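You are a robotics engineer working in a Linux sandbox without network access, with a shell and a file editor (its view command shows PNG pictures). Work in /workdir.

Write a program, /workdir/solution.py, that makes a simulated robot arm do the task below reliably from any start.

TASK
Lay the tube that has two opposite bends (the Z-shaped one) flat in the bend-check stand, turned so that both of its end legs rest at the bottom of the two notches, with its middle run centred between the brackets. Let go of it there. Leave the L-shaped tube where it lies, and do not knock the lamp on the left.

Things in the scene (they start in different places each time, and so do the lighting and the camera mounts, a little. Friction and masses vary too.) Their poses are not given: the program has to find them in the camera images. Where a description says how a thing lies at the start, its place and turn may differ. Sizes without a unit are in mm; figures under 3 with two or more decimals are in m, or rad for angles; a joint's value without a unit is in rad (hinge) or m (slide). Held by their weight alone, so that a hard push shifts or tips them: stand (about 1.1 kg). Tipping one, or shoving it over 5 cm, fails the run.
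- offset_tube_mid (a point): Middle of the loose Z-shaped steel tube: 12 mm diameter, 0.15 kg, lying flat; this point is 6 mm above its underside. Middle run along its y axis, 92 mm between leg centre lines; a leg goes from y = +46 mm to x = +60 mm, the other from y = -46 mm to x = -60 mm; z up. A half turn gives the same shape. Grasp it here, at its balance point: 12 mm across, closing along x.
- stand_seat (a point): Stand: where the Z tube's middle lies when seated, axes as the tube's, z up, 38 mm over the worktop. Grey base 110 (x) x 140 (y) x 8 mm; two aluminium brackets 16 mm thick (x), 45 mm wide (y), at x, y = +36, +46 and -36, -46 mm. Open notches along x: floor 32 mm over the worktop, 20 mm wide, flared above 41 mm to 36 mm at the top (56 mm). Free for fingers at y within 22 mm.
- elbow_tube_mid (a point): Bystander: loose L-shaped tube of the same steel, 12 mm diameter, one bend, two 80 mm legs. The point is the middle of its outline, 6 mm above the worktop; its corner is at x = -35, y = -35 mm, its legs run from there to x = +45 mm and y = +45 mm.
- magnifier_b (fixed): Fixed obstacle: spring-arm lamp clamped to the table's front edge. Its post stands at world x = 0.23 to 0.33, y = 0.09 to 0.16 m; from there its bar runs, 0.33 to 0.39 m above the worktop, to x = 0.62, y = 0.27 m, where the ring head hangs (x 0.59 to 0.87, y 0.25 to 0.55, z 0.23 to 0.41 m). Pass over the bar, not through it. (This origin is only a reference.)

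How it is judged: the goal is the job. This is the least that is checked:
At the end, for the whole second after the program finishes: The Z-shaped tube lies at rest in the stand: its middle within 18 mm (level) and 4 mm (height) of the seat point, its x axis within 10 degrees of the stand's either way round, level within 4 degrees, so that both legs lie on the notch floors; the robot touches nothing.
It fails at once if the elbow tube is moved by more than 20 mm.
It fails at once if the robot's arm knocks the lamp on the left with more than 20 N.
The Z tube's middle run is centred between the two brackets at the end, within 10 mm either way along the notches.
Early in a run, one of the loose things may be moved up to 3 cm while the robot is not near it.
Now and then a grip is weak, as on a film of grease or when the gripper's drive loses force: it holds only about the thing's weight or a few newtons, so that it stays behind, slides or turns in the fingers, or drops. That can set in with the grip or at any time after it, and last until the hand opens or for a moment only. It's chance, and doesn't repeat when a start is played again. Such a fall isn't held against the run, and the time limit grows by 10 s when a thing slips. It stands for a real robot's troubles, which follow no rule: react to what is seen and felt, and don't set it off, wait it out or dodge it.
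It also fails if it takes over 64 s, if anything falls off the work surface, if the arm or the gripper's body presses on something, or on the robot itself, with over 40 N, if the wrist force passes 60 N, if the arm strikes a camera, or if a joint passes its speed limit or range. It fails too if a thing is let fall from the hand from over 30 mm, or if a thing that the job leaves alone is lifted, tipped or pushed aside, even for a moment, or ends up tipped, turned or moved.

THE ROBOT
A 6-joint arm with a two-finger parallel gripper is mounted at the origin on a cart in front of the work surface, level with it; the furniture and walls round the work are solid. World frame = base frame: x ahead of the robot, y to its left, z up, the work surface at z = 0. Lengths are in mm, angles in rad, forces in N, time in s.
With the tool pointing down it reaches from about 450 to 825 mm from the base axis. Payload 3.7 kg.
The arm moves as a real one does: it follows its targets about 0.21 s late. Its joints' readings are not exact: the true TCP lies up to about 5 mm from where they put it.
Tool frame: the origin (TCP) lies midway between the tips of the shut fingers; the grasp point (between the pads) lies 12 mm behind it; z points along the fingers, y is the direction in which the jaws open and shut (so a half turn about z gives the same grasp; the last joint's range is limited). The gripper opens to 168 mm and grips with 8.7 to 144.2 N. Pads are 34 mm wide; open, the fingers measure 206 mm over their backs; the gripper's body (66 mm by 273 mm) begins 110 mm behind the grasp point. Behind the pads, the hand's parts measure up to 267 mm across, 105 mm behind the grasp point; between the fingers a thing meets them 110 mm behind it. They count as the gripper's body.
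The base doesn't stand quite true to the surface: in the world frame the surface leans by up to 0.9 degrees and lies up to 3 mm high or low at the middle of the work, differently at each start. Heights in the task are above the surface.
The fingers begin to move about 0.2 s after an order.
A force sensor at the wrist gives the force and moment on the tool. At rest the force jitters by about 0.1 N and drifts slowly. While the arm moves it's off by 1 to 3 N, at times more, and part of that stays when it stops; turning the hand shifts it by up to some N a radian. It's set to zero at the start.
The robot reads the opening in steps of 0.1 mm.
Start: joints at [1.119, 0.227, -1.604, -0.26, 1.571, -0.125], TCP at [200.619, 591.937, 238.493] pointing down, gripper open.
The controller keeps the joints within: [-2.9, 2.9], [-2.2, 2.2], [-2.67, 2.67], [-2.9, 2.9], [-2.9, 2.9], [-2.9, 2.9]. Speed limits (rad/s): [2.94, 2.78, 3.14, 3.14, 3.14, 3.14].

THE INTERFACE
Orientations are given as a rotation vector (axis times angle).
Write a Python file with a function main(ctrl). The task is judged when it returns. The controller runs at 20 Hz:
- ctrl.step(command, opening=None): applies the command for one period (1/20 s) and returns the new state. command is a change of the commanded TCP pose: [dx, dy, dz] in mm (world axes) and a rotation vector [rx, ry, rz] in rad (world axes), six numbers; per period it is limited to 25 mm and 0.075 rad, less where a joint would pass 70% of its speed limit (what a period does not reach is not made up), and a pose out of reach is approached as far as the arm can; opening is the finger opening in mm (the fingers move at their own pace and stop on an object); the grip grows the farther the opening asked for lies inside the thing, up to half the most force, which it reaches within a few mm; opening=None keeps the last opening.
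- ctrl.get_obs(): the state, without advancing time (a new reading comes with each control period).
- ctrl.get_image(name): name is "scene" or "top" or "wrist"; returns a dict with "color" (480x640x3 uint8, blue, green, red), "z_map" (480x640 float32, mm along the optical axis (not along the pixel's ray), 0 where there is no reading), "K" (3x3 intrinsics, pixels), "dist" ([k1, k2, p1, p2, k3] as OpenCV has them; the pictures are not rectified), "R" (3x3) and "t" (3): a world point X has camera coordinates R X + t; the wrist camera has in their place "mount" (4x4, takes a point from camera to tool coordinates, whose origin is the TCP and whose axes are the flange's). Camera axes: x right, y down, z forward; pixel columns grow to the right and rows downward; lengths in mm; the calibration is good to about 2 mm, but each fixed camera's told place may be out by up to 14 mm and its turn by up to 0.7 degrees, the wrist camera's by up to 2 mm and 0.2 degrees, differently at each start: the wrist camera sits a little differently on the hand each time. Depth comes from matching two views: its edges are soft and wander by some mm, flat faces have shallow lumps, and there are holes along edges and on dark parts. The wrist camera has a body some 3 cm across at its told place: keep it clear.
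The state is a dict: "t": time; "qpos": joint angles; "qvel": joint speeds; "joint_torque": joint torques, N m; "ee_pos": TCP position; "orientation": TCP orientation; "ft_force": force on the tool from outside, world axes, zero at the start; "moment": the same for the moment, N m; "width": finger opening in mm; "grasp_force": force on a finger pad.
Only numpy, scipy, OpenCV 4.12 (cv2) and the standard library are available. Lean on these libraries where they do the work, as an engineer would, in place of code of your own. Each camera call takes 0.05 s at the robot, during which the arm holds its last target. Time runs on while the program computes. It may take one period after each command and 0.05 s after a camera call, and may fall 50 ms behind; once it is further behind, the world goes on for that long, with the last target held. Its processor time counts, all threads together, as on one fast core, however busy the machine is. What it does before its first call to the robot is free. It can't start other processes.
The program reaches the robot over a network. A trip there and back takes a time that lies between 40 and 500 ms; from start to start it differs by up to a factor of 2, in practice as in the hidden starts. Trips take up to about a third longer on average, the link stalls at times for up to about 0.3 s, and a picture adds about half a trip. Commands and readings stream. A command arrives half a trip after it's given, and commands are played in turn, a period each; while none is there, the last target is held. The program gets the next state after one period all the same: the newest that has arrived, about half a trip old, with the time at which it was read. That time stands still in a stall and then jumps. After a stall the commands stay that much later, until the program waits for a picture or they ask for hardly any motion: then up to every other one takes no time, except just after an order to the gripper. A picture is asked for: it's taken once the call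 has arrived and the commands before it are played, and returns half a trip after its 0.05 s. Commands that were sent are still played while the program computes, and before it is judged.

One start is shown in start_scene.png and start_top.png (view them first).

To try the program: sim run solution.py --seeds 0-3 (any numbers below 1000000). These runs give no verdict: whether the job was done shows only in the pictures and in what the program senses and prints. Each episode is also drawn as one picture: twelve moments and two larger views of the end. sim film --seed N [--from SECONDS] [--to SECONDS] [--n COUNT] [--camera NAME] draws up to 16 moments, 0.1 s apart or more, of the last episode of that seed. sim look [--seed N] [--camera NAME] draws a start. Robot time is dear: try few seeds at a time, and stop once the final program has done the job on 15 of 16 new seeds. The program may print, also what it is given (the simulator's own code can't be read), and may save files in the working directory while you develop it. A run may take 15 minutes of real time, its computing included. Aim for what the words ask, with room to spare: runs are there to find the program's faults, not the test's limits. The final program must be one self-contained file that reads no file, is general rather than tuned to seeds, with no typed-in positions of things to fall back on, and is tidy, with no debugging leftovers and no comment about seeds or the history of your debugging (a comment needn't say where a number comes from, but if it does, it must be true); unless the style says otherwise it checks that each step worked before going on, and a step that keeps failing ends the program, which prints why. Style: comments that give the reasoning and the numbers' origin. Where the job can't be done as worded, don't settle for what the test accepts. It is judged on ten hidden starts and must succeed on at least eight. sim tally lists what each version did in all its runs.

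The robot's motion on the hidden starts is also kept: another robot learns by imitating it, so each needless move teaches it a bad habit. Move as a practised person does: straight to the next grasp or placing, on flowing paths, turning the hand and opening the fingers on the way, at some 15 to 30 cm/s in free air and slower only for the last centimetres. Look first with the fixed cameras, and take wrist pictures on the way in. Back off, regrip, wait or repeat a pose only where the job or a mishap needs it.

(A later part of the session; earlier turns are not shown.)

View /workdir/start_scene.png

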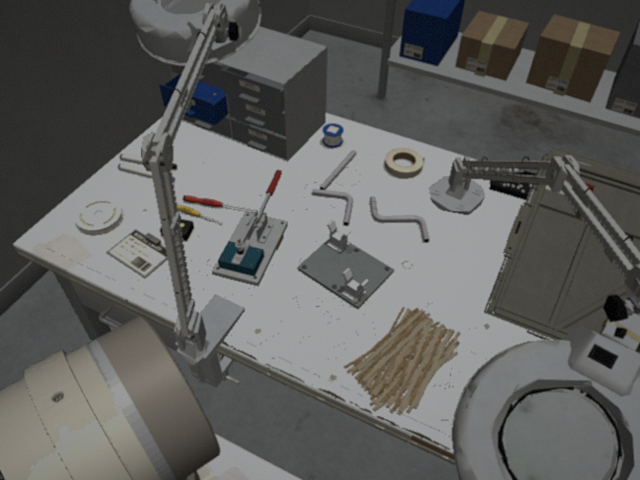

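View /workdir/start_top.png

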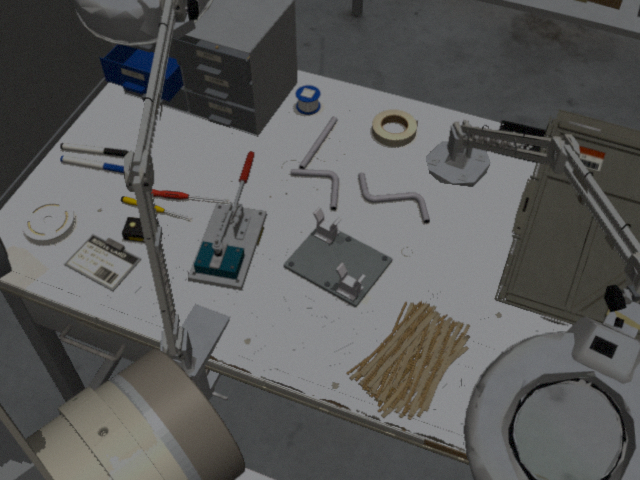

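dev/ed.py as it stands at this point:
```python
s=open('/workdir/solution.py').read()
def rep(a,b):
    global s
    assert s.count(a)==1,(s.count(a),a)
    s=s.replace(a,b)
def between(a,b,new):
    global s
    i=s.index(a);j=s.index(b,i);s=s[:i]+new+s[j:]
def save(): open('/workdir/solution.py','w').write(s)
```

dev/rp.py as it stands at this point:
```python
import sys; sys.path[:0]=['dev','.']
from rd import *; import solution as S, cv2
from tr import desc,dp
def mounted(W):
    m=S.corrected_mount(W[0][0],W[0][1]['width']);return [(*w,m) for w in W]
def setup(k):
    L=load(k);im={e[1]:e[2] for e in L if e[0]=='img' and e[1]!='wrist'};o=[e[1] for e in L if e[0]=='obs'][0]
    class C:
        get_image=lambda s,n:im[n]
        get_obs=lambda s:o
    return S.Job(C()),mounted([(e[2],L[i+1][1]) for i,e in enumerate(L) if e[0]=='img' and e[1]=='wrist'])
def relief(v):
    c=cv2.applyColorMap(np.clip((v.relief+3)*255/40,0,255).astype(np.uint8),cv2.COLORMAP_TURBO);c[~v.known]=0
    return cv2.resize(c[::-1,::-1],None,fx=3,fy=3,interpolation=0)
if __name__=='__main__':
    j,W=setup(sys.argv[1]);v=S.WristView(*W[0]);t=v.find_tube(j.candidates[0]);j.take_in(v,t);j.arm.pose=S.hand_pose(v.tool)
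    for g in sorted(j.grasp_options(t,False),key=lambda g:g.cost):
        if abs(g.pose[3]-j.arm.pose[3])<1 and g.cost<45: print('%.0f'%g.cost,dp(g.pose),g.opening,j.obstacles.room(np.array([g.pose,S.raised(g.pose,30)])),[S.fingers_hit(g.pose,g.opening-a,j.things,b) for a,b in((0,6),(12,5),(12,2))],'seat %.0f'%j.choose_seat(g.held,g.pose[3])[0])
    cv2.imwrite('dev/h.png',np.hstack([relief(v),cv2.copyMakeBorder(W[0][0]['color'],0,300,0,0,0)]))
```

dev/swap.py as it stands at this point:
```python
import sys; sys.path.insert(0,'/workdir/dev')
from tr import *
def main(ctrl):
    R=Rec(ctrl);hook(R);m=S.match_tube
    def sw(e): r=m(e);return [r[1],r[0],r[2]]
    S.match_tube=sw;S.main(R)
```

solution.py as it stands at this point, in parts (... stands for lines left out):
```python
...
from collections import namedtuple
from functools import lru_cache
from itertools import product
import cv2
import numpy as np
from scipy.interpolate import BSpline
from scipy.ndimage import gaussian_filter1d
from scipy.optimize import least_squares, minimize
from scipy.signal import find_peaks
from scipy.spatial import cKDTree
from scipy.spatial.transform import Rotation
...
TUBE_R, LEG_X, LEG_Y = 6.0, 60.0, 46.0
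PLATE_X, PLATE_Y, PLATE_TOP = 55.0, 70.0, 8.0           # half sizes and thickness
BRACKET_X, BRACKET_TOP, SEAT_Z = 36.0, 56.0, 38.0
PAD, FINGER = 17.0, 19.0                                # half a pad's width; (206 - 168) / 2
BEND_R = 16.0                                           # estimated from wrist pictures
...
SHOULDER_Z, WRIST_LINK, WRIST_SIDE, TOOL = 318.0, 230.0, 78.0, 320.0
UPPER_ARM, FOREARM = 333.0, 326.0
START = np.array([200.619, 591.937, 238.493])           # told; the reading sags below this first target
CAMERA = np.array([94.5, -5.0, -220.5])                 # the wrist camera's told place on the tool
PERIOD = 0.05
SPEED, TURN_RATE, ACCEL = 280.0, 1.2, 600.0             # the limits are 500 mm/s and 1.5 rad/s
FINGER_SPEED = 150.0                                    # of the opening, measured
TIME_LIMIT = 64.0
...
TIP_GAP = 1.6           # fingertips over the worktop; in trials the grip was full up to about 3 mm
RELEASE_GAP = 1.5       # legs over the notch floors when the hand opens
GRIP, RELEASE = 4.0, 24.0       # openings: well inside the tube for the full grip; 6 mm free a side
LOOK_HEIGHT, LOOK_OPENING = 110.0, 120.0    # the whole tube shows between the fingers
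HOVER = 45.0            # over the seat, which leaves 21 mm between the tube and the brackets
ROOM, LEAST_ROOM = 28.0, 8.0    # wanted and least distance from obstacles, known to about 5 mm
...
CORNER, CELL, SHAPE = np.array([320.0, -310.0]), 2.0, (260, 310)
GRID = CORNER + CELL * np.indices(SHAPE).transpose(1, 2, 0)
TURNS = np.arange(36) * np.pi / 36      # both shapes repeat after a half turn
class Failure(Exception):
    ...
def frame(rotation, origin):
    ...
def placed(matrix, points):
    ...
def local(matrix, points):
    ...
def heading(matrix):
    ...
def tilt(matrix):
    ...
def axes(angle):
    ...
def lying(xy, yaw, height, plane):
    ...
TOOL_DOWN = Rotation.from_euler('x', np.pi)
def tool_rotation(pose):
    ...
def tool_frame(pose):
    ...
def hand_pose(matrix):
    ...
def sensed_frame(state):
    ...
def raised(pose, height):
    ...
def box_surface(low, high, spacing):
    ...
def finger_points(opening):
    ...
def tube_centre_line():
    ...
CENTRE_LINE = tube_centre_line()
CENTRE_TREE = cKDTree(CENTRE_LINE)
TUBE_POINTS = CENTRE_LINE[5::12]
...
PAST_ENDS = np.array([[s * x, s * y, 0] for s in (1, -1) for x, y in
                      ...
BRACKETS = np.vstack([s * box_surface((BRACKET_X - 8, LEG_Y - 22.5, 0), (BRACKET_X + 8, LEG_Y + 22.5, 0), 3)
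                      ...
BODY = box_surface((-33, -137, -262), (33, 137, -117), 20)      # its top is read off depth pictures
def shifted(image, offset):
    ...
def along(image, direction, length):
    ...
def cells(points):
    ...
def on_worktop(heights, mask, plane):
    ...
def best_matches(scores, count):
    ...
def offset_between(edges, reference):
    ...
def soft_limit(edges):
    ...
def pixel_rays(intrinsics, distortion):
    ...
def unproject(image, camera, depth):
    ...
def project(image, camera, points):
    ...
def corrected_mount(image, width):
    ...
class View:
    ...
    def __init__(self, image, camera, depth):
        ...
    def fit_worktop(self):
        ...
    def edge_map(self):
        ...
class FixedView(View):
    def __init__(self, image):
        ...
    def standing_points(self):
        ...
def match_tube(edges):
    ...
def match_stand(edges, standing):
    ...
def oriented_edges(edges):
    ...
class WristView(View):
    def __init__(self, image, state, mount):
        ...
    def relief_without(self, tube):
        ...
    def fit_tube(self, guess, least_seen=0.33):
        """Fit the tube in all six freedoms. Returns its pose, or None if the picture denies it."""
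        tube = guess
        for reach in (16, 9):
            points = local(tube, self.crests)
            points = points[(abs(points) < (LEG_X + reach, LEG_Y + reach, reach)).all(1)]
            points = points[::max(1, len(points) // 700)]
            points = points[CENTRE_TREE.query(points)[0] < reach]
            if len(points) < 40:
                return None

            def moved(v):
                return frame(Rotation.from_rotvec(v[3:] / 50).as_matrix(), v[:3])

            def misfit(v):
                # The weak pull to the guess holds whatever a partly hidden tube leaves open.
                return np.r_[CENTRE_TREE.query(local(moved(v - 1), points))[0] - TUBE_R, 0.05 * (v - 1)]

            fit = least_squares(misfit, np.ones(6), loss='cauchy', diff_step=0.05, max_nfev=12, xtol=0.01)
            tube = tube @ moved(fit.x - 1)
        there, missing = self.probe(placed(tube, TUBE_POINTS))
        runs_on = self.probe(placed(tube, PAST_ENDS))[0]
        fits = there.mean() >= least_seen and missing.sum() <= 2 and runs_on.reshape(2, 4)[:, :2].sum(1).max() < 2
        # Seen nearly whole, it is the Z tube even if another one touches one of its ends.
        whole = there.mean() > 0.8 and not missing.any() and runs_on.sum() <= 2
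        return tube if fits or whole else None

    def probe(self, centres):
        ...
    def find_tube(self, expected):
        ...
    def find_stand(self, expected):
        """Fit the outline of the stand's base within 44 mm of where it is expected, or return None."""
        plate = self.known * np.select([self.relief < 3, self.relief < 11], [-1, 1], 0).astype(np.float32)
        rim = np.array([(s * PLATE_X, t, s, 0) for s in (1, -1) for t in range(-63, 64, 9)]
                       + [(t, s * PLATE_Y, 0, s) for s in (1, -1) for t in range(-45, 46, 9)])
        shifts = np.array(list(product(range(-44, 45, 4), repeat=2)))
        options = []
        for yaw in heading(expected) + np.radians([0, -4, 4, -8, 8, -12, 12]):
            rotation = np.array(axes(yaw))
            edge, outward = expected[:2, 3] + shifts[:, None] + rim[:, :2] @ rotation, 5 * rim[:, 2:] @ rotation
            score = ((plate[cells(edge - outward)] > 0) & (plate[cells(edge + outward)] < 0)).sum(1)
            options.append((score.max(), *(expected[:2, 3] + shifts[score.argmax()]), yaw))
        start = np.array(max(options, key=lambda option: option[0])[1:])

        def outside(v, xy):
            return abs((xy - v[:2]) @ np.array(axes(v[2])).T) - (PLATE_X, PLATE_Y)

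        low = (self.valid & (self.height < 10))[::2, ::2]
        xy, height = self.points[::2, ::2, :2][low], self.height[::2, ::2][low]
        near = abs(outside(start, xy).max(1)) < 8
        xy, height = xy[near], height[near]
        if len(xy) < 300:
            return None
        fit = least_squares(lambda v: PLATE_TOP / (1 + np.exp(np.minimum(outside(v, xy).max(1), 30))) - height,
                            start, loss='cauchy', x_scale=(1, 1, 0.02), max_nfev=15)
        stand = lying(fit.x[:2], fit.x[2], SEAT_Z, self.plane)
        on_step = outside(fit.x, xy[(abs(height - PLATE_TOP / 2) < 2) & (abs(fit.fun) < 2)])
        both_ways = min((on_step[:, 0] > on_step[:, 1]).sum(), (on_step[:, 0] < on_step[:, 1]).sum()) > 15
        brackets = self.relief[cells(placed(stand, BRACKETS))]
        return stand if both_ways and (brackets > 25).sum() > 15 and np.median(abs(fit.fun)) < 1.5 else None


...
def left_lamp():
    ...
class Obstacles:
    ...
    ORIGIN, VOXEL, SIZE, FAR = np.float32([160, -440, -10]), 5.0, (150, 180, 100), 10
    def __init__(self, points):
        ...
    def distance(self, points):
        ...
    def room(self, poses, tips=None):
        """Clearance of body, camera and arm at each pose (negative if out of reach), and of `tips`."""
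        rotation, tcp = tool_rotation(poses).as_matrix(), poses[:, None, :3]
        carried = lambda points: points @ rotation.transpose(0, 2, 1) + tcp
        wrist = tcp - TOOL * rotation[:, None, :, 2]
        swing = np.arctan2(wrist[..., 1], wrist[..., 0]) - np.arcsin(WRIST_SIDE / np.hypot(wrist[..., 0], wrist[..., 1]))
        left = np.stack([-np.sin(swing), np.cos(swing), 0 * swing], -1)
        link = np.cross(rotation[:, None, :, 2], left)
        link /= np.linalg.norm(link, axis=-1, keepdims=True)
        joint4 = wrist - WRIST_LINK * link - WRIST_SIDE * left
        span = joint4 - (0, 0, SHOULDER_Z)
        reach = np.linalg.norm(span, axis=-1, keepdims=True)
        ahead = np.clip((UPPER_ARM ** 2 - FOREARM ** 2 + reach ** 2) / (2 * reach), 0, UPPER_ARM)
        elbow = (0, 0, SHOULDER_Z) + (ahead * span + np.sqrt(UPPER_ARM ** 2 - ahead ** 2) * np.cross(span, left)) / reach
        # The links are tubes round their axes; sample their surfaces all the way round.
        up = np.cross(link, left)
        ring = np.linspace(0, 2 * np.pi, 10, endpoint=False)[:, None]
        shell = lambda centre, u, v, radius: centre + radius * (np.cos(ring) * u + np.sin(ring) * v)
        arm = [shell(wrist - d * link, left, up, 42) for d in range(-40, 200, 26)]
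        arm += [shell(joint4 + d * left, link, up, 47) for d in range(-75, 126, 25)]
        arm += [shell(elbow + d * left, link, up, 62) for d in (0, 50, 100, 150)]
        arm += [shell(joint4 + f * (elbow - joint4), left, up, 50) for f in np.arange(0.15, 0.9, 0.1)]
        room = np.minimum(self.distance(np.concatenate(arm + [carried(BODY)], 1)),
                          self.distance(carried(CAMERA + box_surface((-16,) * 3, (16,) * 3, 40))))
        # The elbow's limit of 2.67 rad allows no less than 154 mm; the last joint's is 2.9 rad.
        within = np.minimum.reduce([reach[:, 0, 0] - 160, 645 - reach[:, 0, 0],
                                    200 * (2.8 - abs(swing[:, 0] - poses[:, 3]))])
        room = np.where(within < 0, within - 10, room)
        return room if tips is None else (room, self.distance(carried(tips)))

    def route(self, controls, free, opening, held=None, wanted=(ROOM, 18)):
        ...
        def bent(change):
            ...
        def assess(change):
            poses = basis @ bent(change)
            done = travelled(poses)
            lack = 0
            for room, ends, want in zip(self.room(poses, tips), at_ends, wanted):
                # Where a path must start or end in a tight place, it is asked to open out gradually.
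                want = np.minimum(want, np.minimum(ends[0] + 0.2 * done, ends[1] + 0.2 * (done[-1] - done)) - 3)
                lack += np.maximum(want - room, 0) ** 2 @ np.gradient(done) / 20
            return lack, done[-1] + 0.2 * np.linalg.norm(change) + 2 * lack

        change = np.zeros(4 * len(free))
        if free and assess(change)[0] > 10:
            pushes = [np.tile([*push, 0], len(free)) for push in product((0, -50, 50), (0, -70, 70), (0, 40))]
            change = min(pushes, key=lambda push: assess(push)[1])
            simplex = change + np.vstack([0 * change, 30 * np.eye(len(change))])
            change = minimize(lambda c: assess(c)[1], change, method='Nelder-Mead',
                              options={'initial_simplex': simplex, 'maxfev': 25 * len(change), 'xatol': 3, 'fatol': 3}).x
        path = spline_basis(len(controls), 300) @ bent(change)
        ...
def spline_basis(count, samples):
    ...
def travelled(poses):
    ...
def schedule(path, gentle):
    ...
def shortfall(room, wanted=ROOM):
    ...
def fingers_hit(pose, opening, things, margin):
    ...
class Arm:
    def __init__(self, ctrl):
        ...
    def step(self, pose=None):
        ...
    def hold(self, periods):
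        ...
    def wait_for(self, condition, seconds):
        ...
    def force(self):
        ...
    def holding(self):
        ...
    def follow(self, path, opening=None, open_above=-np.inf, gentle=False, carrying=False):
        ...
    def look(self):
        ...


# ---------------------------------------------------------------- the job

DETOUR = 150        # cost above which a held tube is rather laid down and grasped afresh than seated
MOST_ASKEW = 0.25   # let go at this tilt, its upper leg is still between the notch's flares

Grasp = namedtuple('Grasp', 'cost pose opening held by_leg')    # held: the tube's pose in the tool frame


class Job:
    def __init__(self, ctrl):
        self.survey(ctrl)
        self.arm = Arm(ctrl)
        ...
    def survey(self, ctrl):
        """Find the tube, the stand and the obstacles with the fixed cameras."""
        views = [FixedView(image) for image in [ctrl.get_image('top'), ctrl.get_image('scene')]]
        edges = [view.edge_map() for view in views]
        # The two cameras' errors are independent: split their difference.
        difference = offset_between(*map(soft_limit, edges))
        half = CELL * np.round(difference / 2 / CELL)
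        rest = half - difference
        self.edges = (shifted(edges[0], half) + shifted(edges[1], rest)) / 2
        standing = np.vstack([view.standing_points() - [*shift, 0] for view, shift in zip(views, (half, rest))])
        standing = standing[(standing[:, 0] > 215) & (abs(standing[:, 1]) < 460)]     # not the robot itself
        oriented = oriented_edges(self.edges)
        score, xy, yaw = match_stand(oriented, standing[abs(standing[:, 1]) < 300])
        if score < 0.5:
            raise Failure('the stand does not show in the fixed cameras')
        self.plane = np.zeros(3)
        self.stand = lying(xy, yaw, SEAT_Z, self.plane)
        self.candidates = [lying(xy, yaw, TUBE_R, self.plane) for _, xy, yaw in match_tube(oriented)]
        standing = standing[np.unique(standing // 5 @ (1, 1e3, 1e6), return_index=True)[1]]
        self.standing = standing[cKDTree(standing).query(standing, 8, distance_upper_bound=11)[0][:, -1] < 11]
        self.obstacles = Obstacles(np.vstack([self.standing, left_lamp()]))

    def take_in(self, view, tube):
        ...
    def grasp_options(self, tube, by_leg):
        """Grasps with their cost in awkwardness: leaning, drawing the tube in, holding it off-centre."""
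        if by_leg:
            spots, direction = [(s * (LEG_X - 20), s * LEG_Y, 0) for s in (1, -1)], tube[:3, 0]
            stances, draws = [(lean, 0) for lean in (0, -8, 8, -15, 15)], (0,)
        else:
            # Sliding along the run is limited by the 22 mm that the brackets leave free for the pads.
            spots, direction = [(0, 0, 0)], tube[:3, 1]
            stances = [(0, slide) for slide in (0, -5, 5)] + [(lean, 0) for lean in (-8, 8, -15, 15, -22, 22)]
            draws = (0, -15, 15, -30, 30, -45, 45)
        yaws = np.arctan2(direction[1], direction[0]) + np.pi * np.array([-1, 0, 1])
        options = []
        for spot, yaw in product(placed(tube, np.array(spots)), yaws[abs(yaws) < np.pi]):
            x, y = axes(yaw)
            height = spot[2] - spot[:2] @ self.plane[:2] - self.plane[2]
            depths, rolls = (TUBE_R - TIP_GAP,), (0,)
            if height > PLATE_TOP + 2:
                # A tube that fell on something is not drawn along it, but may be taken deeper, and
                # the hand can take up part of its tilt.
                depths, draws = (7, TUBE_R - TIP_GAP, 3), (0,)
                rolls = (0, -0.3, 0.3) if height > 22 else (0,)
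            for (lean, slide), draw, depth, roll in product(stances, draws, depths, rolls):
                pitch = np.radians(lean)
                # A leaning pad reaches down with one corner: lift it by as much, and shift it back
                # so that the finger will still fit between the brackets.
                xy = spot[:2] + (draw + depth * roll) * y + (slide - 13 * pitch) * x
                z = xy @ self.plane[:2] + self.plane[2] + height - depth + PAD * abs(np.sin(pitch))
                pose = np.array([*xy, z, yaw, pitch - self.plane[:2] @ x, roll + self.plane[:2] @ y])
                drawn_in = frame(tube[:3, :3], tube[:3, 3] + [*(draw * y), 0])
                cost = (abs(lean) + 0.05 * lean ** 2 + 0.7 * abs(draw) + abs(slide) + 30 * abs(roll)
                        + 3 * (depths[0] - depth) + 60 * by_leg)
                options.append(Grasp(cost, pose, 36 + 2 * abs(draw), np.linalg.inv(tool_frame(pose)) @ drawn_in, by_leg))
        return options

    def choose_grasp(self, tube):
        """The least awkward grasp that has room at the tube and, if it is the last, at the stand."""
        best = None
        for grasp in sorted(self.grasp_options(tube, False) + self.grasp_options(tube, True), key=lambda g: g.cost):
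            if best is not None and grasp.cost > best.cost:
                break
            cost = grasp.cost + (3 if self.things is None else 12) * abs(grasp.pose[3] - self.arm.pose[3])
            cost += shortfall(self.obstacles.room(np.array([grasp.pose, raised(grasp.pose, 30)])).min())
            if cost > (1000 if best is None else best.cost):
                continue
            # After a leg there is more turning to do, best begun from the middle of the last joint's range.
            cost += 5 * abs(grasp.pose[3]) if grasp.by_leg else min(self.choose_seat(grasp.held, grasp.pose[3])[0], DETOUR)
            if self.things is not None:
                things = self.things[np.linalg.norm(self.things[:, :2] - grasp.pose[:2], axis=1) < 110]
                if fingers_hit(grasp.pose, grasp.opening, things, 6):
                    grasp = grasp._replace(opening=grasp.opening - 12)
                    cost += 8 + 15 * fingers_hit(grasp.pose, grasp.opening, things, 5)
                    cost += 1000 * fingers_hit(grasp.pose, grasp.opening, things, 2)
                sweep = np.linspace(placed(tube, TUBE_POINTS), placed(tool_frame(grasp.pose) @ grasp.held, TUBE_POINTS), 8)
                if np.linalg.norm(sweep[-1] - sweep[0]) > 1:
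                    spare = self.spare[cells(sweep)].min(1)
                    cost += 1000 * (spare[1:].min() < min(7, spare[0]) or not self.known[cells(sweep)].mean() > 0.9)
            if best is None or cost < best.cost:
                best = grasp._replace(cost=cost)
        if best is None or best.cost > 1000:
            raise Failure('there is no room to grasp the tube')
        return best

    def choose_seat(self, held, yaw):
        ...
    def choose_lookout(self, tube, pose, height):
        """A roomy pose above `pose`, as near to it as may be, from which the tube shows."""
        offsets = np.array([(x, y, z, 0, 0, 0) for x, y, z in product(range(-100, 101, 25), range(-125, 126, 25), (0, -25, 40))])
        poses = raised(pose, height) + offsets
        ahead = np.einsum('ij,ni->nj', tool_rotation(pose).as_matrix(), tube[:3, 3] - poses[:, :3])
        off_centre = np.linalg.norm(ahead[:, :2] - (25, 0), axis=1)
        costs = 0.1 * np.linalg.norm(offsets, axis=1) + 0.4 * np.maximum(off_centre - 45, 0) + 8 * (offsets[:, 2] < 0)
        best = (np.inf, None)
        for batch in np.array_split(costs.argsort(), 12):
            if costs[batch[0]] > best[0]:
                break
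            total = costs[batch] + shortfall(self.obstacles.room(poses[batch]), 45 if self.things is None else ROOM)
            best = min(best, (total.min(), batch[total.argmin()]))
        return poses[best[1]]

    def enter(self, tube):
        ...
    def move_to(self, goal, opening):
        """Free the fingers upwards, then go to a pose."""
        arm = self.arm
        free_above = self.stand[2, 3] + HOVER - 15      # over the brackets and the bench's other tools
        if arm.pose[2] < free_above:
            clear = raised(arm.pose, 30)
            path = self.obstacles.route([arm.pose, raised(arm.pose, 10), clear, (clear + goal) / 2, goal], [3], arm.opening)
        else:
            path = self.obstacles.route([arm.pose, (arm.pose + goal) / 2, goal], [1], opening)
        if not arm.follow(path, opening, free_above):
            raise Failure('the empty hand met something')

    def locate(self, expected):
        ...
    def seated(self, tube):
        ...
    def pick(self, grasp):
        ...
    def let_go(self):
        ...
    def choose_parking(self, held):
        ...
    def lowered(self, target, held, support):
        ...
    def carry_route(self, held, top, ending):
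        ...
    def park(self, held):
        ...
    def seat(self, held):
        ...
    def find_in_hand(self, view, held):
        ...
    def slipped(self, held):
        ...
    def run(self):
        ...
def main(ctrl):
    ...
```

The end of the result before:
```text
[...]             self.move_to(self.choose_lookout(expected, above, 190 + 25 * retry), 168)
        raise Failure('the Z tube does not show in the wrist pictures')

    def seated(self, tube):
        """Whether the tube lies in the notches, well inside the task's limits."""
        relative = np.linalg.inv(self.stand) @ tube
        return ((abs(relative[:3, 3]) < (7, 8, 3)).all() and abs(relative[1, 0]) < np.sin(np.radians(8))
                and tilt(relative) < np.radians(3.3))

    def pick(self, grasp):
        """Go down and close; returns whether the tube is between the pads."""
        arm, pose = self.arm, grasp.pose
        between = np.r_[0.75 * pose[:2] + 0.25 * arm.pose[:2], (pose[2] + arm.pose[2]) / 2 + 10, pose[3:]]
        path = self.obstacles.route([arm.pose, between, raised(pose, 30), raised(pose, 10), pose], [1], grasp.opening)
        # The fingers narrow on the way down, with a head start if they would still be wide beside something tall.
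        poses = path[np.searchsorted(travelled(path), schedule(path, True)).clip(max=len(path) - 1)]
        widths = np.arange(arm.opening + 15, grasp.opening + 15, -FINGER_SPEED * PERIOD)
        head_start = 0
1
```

```bash
cd /workdir; python3 - <<'E'
import sys; sys.path.insert(0,'/workdir/dev')
from ed import *
rep('''        offsets = np.array([(x, y, z, 0, 0, 0) for x, y, z in product(range(-100, 101, 25), range(-125, 126, 25), (0, -25, 40))])
''','''        offsets = np.array(list(product(range(-100, 101, 25), range(-125, 126, 25), (0, -25, 40), [0], [0], [0])))
''')
rep('''            total = costs[batch] + shortfall(self.obstacles.room(poses[batch]), 45 if self.things is None else ROOM)
''','''            room, tip_room = self.obstacles.room(poses[batch], finger_points(LOOK_OPENING))
            total = costs[batch] + shortfall(np.minimum(room, tip_room + 8), wanted)
''')
rep('''        best = (np.inf, None)
''','''        wanted = 45 if self.things is None else ROOM    # more until the fixed cameras' error is known
        best = (np.inf, None)
''')
rep('''        swing = np.arctan2(wrist[..., 1], wrist[..., 0]) - np.arcsin(WRIST_SIDE / np.hypot(wrist[..., 0], wrist[..., 1]))
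''','''        x, y = wrist[..., 0], wrist[..., 1]
        swing = np.arctan2(y, x) - np.arcsin(WRIST_SIDE / np.hypot(x, y))       # the first joint
''')
rep('''        elbow = (0, 0, SHOULDER_Z) + (ahead * span + np.sqrt(UPPER_ARM ** 2 - ahead ** 2) * np.cross(span, left)) / reach
''','''        above = np.sqrt(UPPER_ARM ** 2 - ahead ** 2)
        elbow = (0, 0, SHOULDER_Z) + (ahead * span + above * np.cross(span, left)) / reach
''')
rep('''            # After a leg there is more turning to do, best begun from the middle of the last joint's range.
            cost += 5 * abs(grasp.pose[3]) if grasp.by_leg else min(self.choose_seat(grasp.held, grasp.pose[3])[0], DETOUR)
''','''            if grasp.by_leg:
                cost += 5 * abs(grasp.pose[3])      # more turning follows: keep to the middle of the joint's range
            else:
                cost += min(self.choose_seat(grasp.held, grasp.pose[3])[0], DETOUR)
''')
rep('''                sweep = np.linspace(placed(tube, TUBE_POINTS), placed(tool_frame(grasp.pose) @ grasp.held, TUBE_POINTS), 8)
''','''                # Drawing the tube in must push nothing else aside.
                drawn_in = tool_frame(grasp.pose) @ grasp.held
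                sweep = np.linspace(placed(tube, TUBE_POINTS), placed(drawn_in, TUBE_POINTS), 8)
''')
rep("or not self.known[cells(sweep)].mean() > 0.9)","or self.known[cells(sweep)].mean() < 0.9)")
rep('''                options.append(Grasp(cost, pose, 36 + 2 * abs(draw), np.linalg.inv(tool_frame(pose)) @ drawn_in, by_leg))
''','''                held = np.linalg.inv(tool_frame(pose)) @ drawn_in
                options.append(Grasp(cost, pose, 2 * (TUBE_R + 12 + abs(draw)), held, by_leg))     # 12 mm of play
''')
rep('''            path = self.obstacles.route([arm.pose, raised(arm.pose, 10), clear, (clear + goal) / 2, goal], [3], arm.opening)
''','''            controls = [arm.pose, raised(arm.pose, 10), clear, (clear + goal) / 2, goal]
            path = self.obstacles.route(controls, [3], arm.opening)
''')
rep('''            change = minimize(lambda c: assess(c)[1], change, method='Nelder-Mead',
                              options={'initial_simplex': simplex, 'maxfev': 25 * len(change), 'xatol': 3, 'fatol': 3}).x
''','''            options = {'initial_simplex': simplex, 'maxfev': 25 * len(change), 'xatol': 3, 'fatol': 3}
            change = minimize(lambda c: assess(c)[1], change, method='Nelder-Mead', options=options).x
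''')
rep('''Grasp = namedtuple''','''# Choices are ranked by a cost in which a point is about one degree of lean; 1000 means impossible.
Grasp = namedtuple''')
save()
E
awk 'length>120{print FILENAME": "FNR": "$0}' solution.py; sed -n '/def pick/,$p' solution.py
cat > dev/marg.py <<'E'
import sys; sys.path[:0]=['dev','.']
import re,rp; from rp import *
src=open('solution.py').read().replace("        return stand if both_ways","        print('   steps',(on_step[:,0]>on_step[:,1]).sum(),(on_step[:,0]<on_step[:,1]).sum(),'br',(brackets>25).sum(),'med %.2f'%np.median(abs(fit.fun)),end='')\n        return stand if both_ways").replace("        runs_on = self.probe","        print('   seen %.2f miss %d'%(there.mean(),missing.sum()),end='')\n        runs_on = self.probe").replace("        if score < 0.5:","        print('stand %.2f'%score,end='')\n        if score < 0.5:")
exec(src,S.__dict__)
for k in [7,8,9,10,12,13]+list(range(14,21))+list(range(29,37)):
    print(k,end=' ');j,W=setup(k)
    for w in W:
        if w[1]['width']<14:
            v=S.WristView(*w);st=v.find_stand(j.stand);p=S.hand_pose(v.tool);t=S.lying(p[:2]+13*p[4]*S.axes(p[3])[0],p[3]+np.pi/2,0,v.plane);t[2,3]=p[2]+4.4-17*abs(p[4]);r=v.fit_tube(t);print(' ',st is not None,r is not None)
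E
python3 dev/marg.py
```

```text
    def pick(self, grasp):
        """Go down and close; returns whether the tube is between the pads."""
        arm, pose = self.arm, grasp.pose
        between = np.r_[0.75 * pose[:2] + 0.25 * arm.pose[:2], (pose[2] + arm.pose[2]) / 2 + 10, pose[3:]]
        path = self.obstacles.route([arm.pose, between, raised(pose, 30), raised(pose, 10), pose], [1], grasp.opening)
        # The fingers narrow on the way down, with a head start if they would still be wide beside something tall.
        poses = path[np.searchsorted(travelled(path), schedule(path, True)).clip(max=len(path) - 1)]
        widths = np.arange(arm.opening + 15, grasp.opening + 15, -FINGER_SPEED * PERIOD)
        head_start = 0
        while any(self.obstacles.room(p[None], finger_points(w))[1] < 10 for p, w in zip(poses, widths[head_start:])):
            head_start += 2
        arm.opening = grasp.opening
        arm.hold(head_start)
        if not arm.follow(path, gentle=True):
            return False
        for last_try in (False, True):
            # Friction in the joints leaves the hand up to 2 mm high for a moment. Upright pads can
            # start closing meanwhile; the corner of a leaning pad would squeeze the tube out.
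            slack = 3.0 if abs(pose[4]) < 0.05 and not last_try else 1.0
            arm.wait_for(lambda: arm.state['ee_pos'][2] - arm.pose[2] < slack, 1.2)
            arm.opening = GRIP
            if not arm.wait_for(lambda: arm.state['width'] < 2 * TUBE_R + 1, 1.8):
                return False
            arm.wait_for(lambda: arm.state['grasp_force'] > 60 or not arm.holding(), 0.4)
            arm.hold(2)
            firm = arm.state['grasp_force'] > 60    # the full grip is 72 N
            deep = arm.state['width'] > 9           # the pads sink in further when only their edges bite
            if firm and deep or last_try:
                return firm and arm.holding()
            print('The grip is weak: gripping again.' if deep else 'The grip is shallow: gripping lower.')
            self.let_go()
            if not deep:
                arm.step(raised(pose, -1.2))

    def let_go(self):
        self.arm.opening = RELEASE
        if not self.arm.wait_for(lambda: self.arm.state['width'] > 2 * TUBE_R + 4, 2):
            raise Failure('the hand does not open')

    def choose_parking(self, held):
        """Hand pose that lays the held tube on the nearest bare patch with room for an upright grasp."""
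        hand = self.arm.pose
        tube = tool_frame(hand) @ held
        shifts = np.array(list(product(range(-220, 221, 10), repeat=2)))
        options = []
        for turn in np.radians([0, -25, 25, -50, 50, -75, 75]):
            rotation = np.array(axes(heading(tube) + turn))
            line = cells(tube[:2, 3] + shifts[:, None] + TUBE_POINTS[:, :2] @ rotation)
            spare = self.spare[line].min(1)
            bare = (spare > 8) & (self.known[line].mean(1) > 0.9)
            costs = 0.2 * np.linalg.norm(shifts, axis=1) + 12 * abs(turn) + 2 * np.maximum(18 - spare, 0)
            options += [(cost, *shift, turn) for cost, shift in zip(costs[bare], shifts[bare])]
        best = (1000, None)
        for batch in np.array_split(np.array(sorted(options)), len(options) // 30 + 1):
            if len(batch) == 0 or batch[0, 0] > best[0]:
                break
            yaws = heading(tube) + batch[:, 3] + np.pi / 2
            upright = np.c_[tube[:2, 3] + batch[:, 1:3], 0 * yaws + 10, np.arctan(np.tan(yaws)), 0 * yaws, 0 * yaws]
            costs = batch[:, 0] + shortfall(self.obstacles.room(upright), ROOM + 10)
            for cost, (_, *shift, turn), regrasp in sorted(zip(costs, batch, upright), key=lambda item: item[0]):
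                if cost > best[0]:
                    break
                pose = self.lowered(lying(tube[:2, 3] + shift, heading(tube) + turn, TUBE_R, self.plane), held, LEG_X)
                cost += shortfall(self.obstacles.room(np.array([pose, raised(pose, 30)])).min())
                cost += 40 * abs(pose[3] - hand[3] - turn)      # the last joint may have to go the long way round
                cost += 100 * tilt(tool_frame(pose) @ held)
                if cost < best[0] and not any(fingers_hit(raised(p, -8), 36, self.things, 5) for p in (pose, regrasp)):
                    best = (cost, pose)
        if best[1] is None:
            raise Failure('there is no bare place to lay the tube down')
        return best[1]

    def lowered(self, target, held, support):
        """Hand pose that puts the tube just above `target`, resting on legs `support` mm from its middle.

        The hand makes up for a tube that sits tilted in the fingers as far as it has room to lean;
        for the rest it stops when the lower leg is down, and the tube settles as it is let go.
        """
        exact = hand_pose(target @ np.linalg.inv(held))
        tips = finger_points(RELEASE)
        for most in (0.55, 0.4, 0.2):
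            pose = np.r_[exact[:4], np.clip(exact[4], -0.45, 0.45), np.clip(exact[5], -most, most)]
            tube = tool_frame(pose) @ held
            pose[:3] += target[:3, 3] - tube[:3, 3]
            sag = abs(target[:3, 2] @ tube[:3, :3] @ (support, LEG_Y, 0))
            tip_height = (placed(tool_frame(pose), tips) @ (*-self.plane[:2], 1)).min() - self.plane[2]
            pose = raised(pose, max(sag + RELEASE_GAP, TIP_GAP - tip_height))
            if abs(exact[5]) < 0.2 or self.obstacles.room(pose[None])[0] > ROOM - 10:
                break
        return pose

    def carry_route(self, held, top, ending):
        """A path straight up, across at height `top` and on through the poses of `ending`."""
        start = self.arm.pose
        heights = placed(tool_frame(start) @ held, TUBE_POINTS)[:, 2]
        top += heights.mean() - heights.min()       # a tilted tube hangs lower
        # Off the worktop the path may soon bend; a tube that fell into the stand must first be clear of it.
        straight = 22 if heights.mean() < self.stand[2, 3] - SEAT_Z + 12 else 100
        lift = [raised(start, share * np.clip(top - start[2], 1, straight)) for share in (0, 0.35, 1)]
        vias = np.array([(1 - f) * start + f * ending[0] for f in (0.12, 0.75)])
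        vias[:, 2] = top
        try:
            return self.obstacles.route([*lift, *vias, *ending], [3, 4], GRIP, held)
        except Failure:
            # A leaning hand swings the wrist wide as it turns: try upright and higher.
            vias[:, 2], vias[:, 4:] = top + 30, 0
            return self.obstacles.route([*lift, *vias, *ending], [3, 4], GRIP, held)

    def park(self, held):
        """Lay the tube on the worktop for a better grasp; returns where it should now be."""
        arm = self.arm
        goal = self.choose_parking(held)
        # From the worktop, 24 mm clears the other tubes; from anywhere higher it has the stand to clear.
        top = goal[2] + 24 if arm.pose[2] < goal[2] + 5 else max(arm.pose[2], self.stand[2, 3] + HOVER + 25)
        path = self.carry_route(held, top, [raised(goal, 22), raised(goal, 8), goal])
        if not arm.follow(path, gentle=True, carrying=True):
            return self.slipped(held)
        self.let_go()
        return tool_frame(goal) @ held

    def seat(self, held):
        """Carry the tube to the stand and lay it in; returns where it should now be."""
        arm = self.arm
        cost, pose = self.choose_seat(held, arm.pose[3])
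        if cost > DETOUR:
            print('The tube cannot be seated as it is held: laying it down.')
            return self.park(held)
        hover = raised(pose, HOVER)
        path = self.carry_route(held, hover[2] + 12, [hover])
        if not arm.follow(path, carrying=True):
            return self.park(held) if arm.opening == GRIP else self.slipped(held)
        for _ in range(3):
            view = arm.look()
            if not arm.holding():
                return self.slipped(held)
            stand, tube = view.find_stand(self.stand), self.find_in_hand(view, held)
            if stand is None or tube is None:
                continue
            self.stand, held = stand, np.linalg.inv(view.tool) @ tube
            way_round = np.sign(stand[:3, 0] @ tube[:3, 0])
            goal = self.lowered(stand @ np.diag([way_round, way_round, 1, 1]), held, BRACKET_X + 8)
            if (tilt(tool_frame(goal) @ held) > MOST_ASKEW + 0.05 or self.obstacles.room(goal[None])[0] < LEAST_ROOM
                    or fingers_hit(goal, 2 * TUBE_R, placed(stand, BRACKETS), 1)):
                print('The tube has shifted too far in the fingers: laying it down.')
                self.take_in(view, tube)
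                return self.park(held)
            # The notches' flares begin 18 mm above the seat; the last 25 mm are straight down.
            path = self.obstacles.route([arm.pose, raised(goal, 36), raised(goal, 14), goal], [], GRIP)
            if arm.follow(path, gentle=True, carrying=True):
                self.let_go()
                return tool_frame(goal) @ held
            if arm.opening == GRIP:
                print('The tube touched early: looking again.')
                arm.follow(np.linspace(arm.pose, raised(goal, HOVER), 50), carrying=True)
            if arm.opening != GRIP:
                return self.slipped(held)
        raise Failure('the tube could not be lined up with the stand')

    def find_in_hand(self, view, held):
        """The tube where it was grasped, or turned about the jaws' axis or its own middle run."""
        for about_x, about_y in sorted(product((0, -0.35, 0.35, -0.7, 0.7), repeat=2), key=np.linalg.norm):
            turned = frame(Rotation.from_rotvec([about_x, about_y, 0]).as_matrix(), 0)
            tube = view.fit_tube(view.tool @ held @ turned)
            if tube is not None:
                return tube
        return None

    def slipped(self, held):
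        """After a carry that was cut short; returns roughly where the tube should now be."""
        if self.arm.opening == GRIP and self.arm.holding():
            raise Failure('the carried tube met something')
        print('The tube slipped in the fingers.')
        tube = sensed_frame(self.arm.state) @ held
        self.deadline += 10
        self.let_go()
        return lying(tube[:2, 3], heading(tube), TUBE_R, self.plane)

    def run(self):
        arm, expected = self.arm, self.candidates[0]
        self.enter(expected)
        for attempt in range(7):
            view, tube = self.locate(expected)
            self.take_in(view, tube)
            if self.seated(tube):
                print('The Z tube lies in the stand.')
                return
            if attempt == 6 or arm.state['t'] > self.deadline:
                break
            grasp = self.choose_grasp(tube)
            if not self.pick(grasp):
                print('The grasp failed.')
                self.let_go()
                expected = tube
            else:
                expected = self.park(grasp.held) if grasp.by_leg else self.seat(grasp.held)
            if np.linalg.norm(expected[:3, 3] - self.stand[:3, 3]) < 8:
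                self.move_to(raised(arm.pose, 70), RELEASE)     # clear of the stand, with the tube in view
            else:
                pose = self.choose_grasp(expected).pose if grasp.by_leg else np.r_[expected[:3, 3], arm.pose[3:]]
                self.move_to(self.choose_lookout(expected, pose, LOOK_HEIGHT), LOOK_OPENING)
        raise Failure('the tube is still not seated after repeated tries')


def main(ctrl):
    try:
        Job(ctrl).run()
    except Failure as reason:
        print(f'Stopped: {reason}.')
7 stand 0.95   steps 173 131 br 168 med 0.37   seen 0.45 miss 0  True True
8 stand 0.96   steps 165 89 br 192 med 0.34   seen 0.45 miss 0  True True
9 stand 0.96   steps 226 140 br 174 med 0.34   seen 0.67 miss 0  True True
10 stand 0.97   steps 196 143 br 190 med 0.44   seen 0.42 miss 0  True True
12 stand 0.95   steps 216 123 br 184 med 0.35   seen 0.45 miss 0  True True
13 stand 0.98   steps 168 138 br 190 med 0.38   seen 0.45 miss 0  True True
14 stand 0.96   steps 200 138 br 170 med 0.33   seen 0.70 miss 0  True True
15 stand 0.97   steps 198 101 br 180 med 0.34   seen 0.70 miss 0  True True
16 stand 0.97   steps 214 173 br 222 med 0.49   seen 0.52 miss 0  True True
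17 stand 0.94   steps 175 106 br 196 med 0.32   seen 0.45 miss 0  True True
18 stand 0.95   steps 203 131 br 266 med 0.34   seen 0.58 miss 0  True True
19 stand 0.97   steps 201 112 br 176 med 0.37   seen 0.45 miss 0  True True
20 stand 0.96   steps 215 135 br 176 med 0.35   seen 0.70 miss 0  True True
29 stand 0.97   steps 229 122 br 152 med 0.33   seen 0.70 miss 0  True True
30 stand 0.97   steps 225 121 br 196 med 0.35   seen 0.45 miss 0  True True
31 stand 0.97   steps 219 118 br 156 med 0.36   seen 0.58 miss 0  True True
32 stand 0.96   steps 184 98 br 176 med 0.31   seen 0.70 miss 0  True True
33 stand 0.96   steps 218 118 br 160 med 0.34   seen 0.67 miss 0  True True
34 stand 0.96   steps 225 124 br 172 med 0.37   seen 0.70 miss 0  True True
35 stand 0.96   steps 197 142 br 170 med 0.36   seen 0.70 miss 0  True True
36 stand 0.97   steps 156 107 br 174 med 0.33   seen 0.64 miss 0  True True
```

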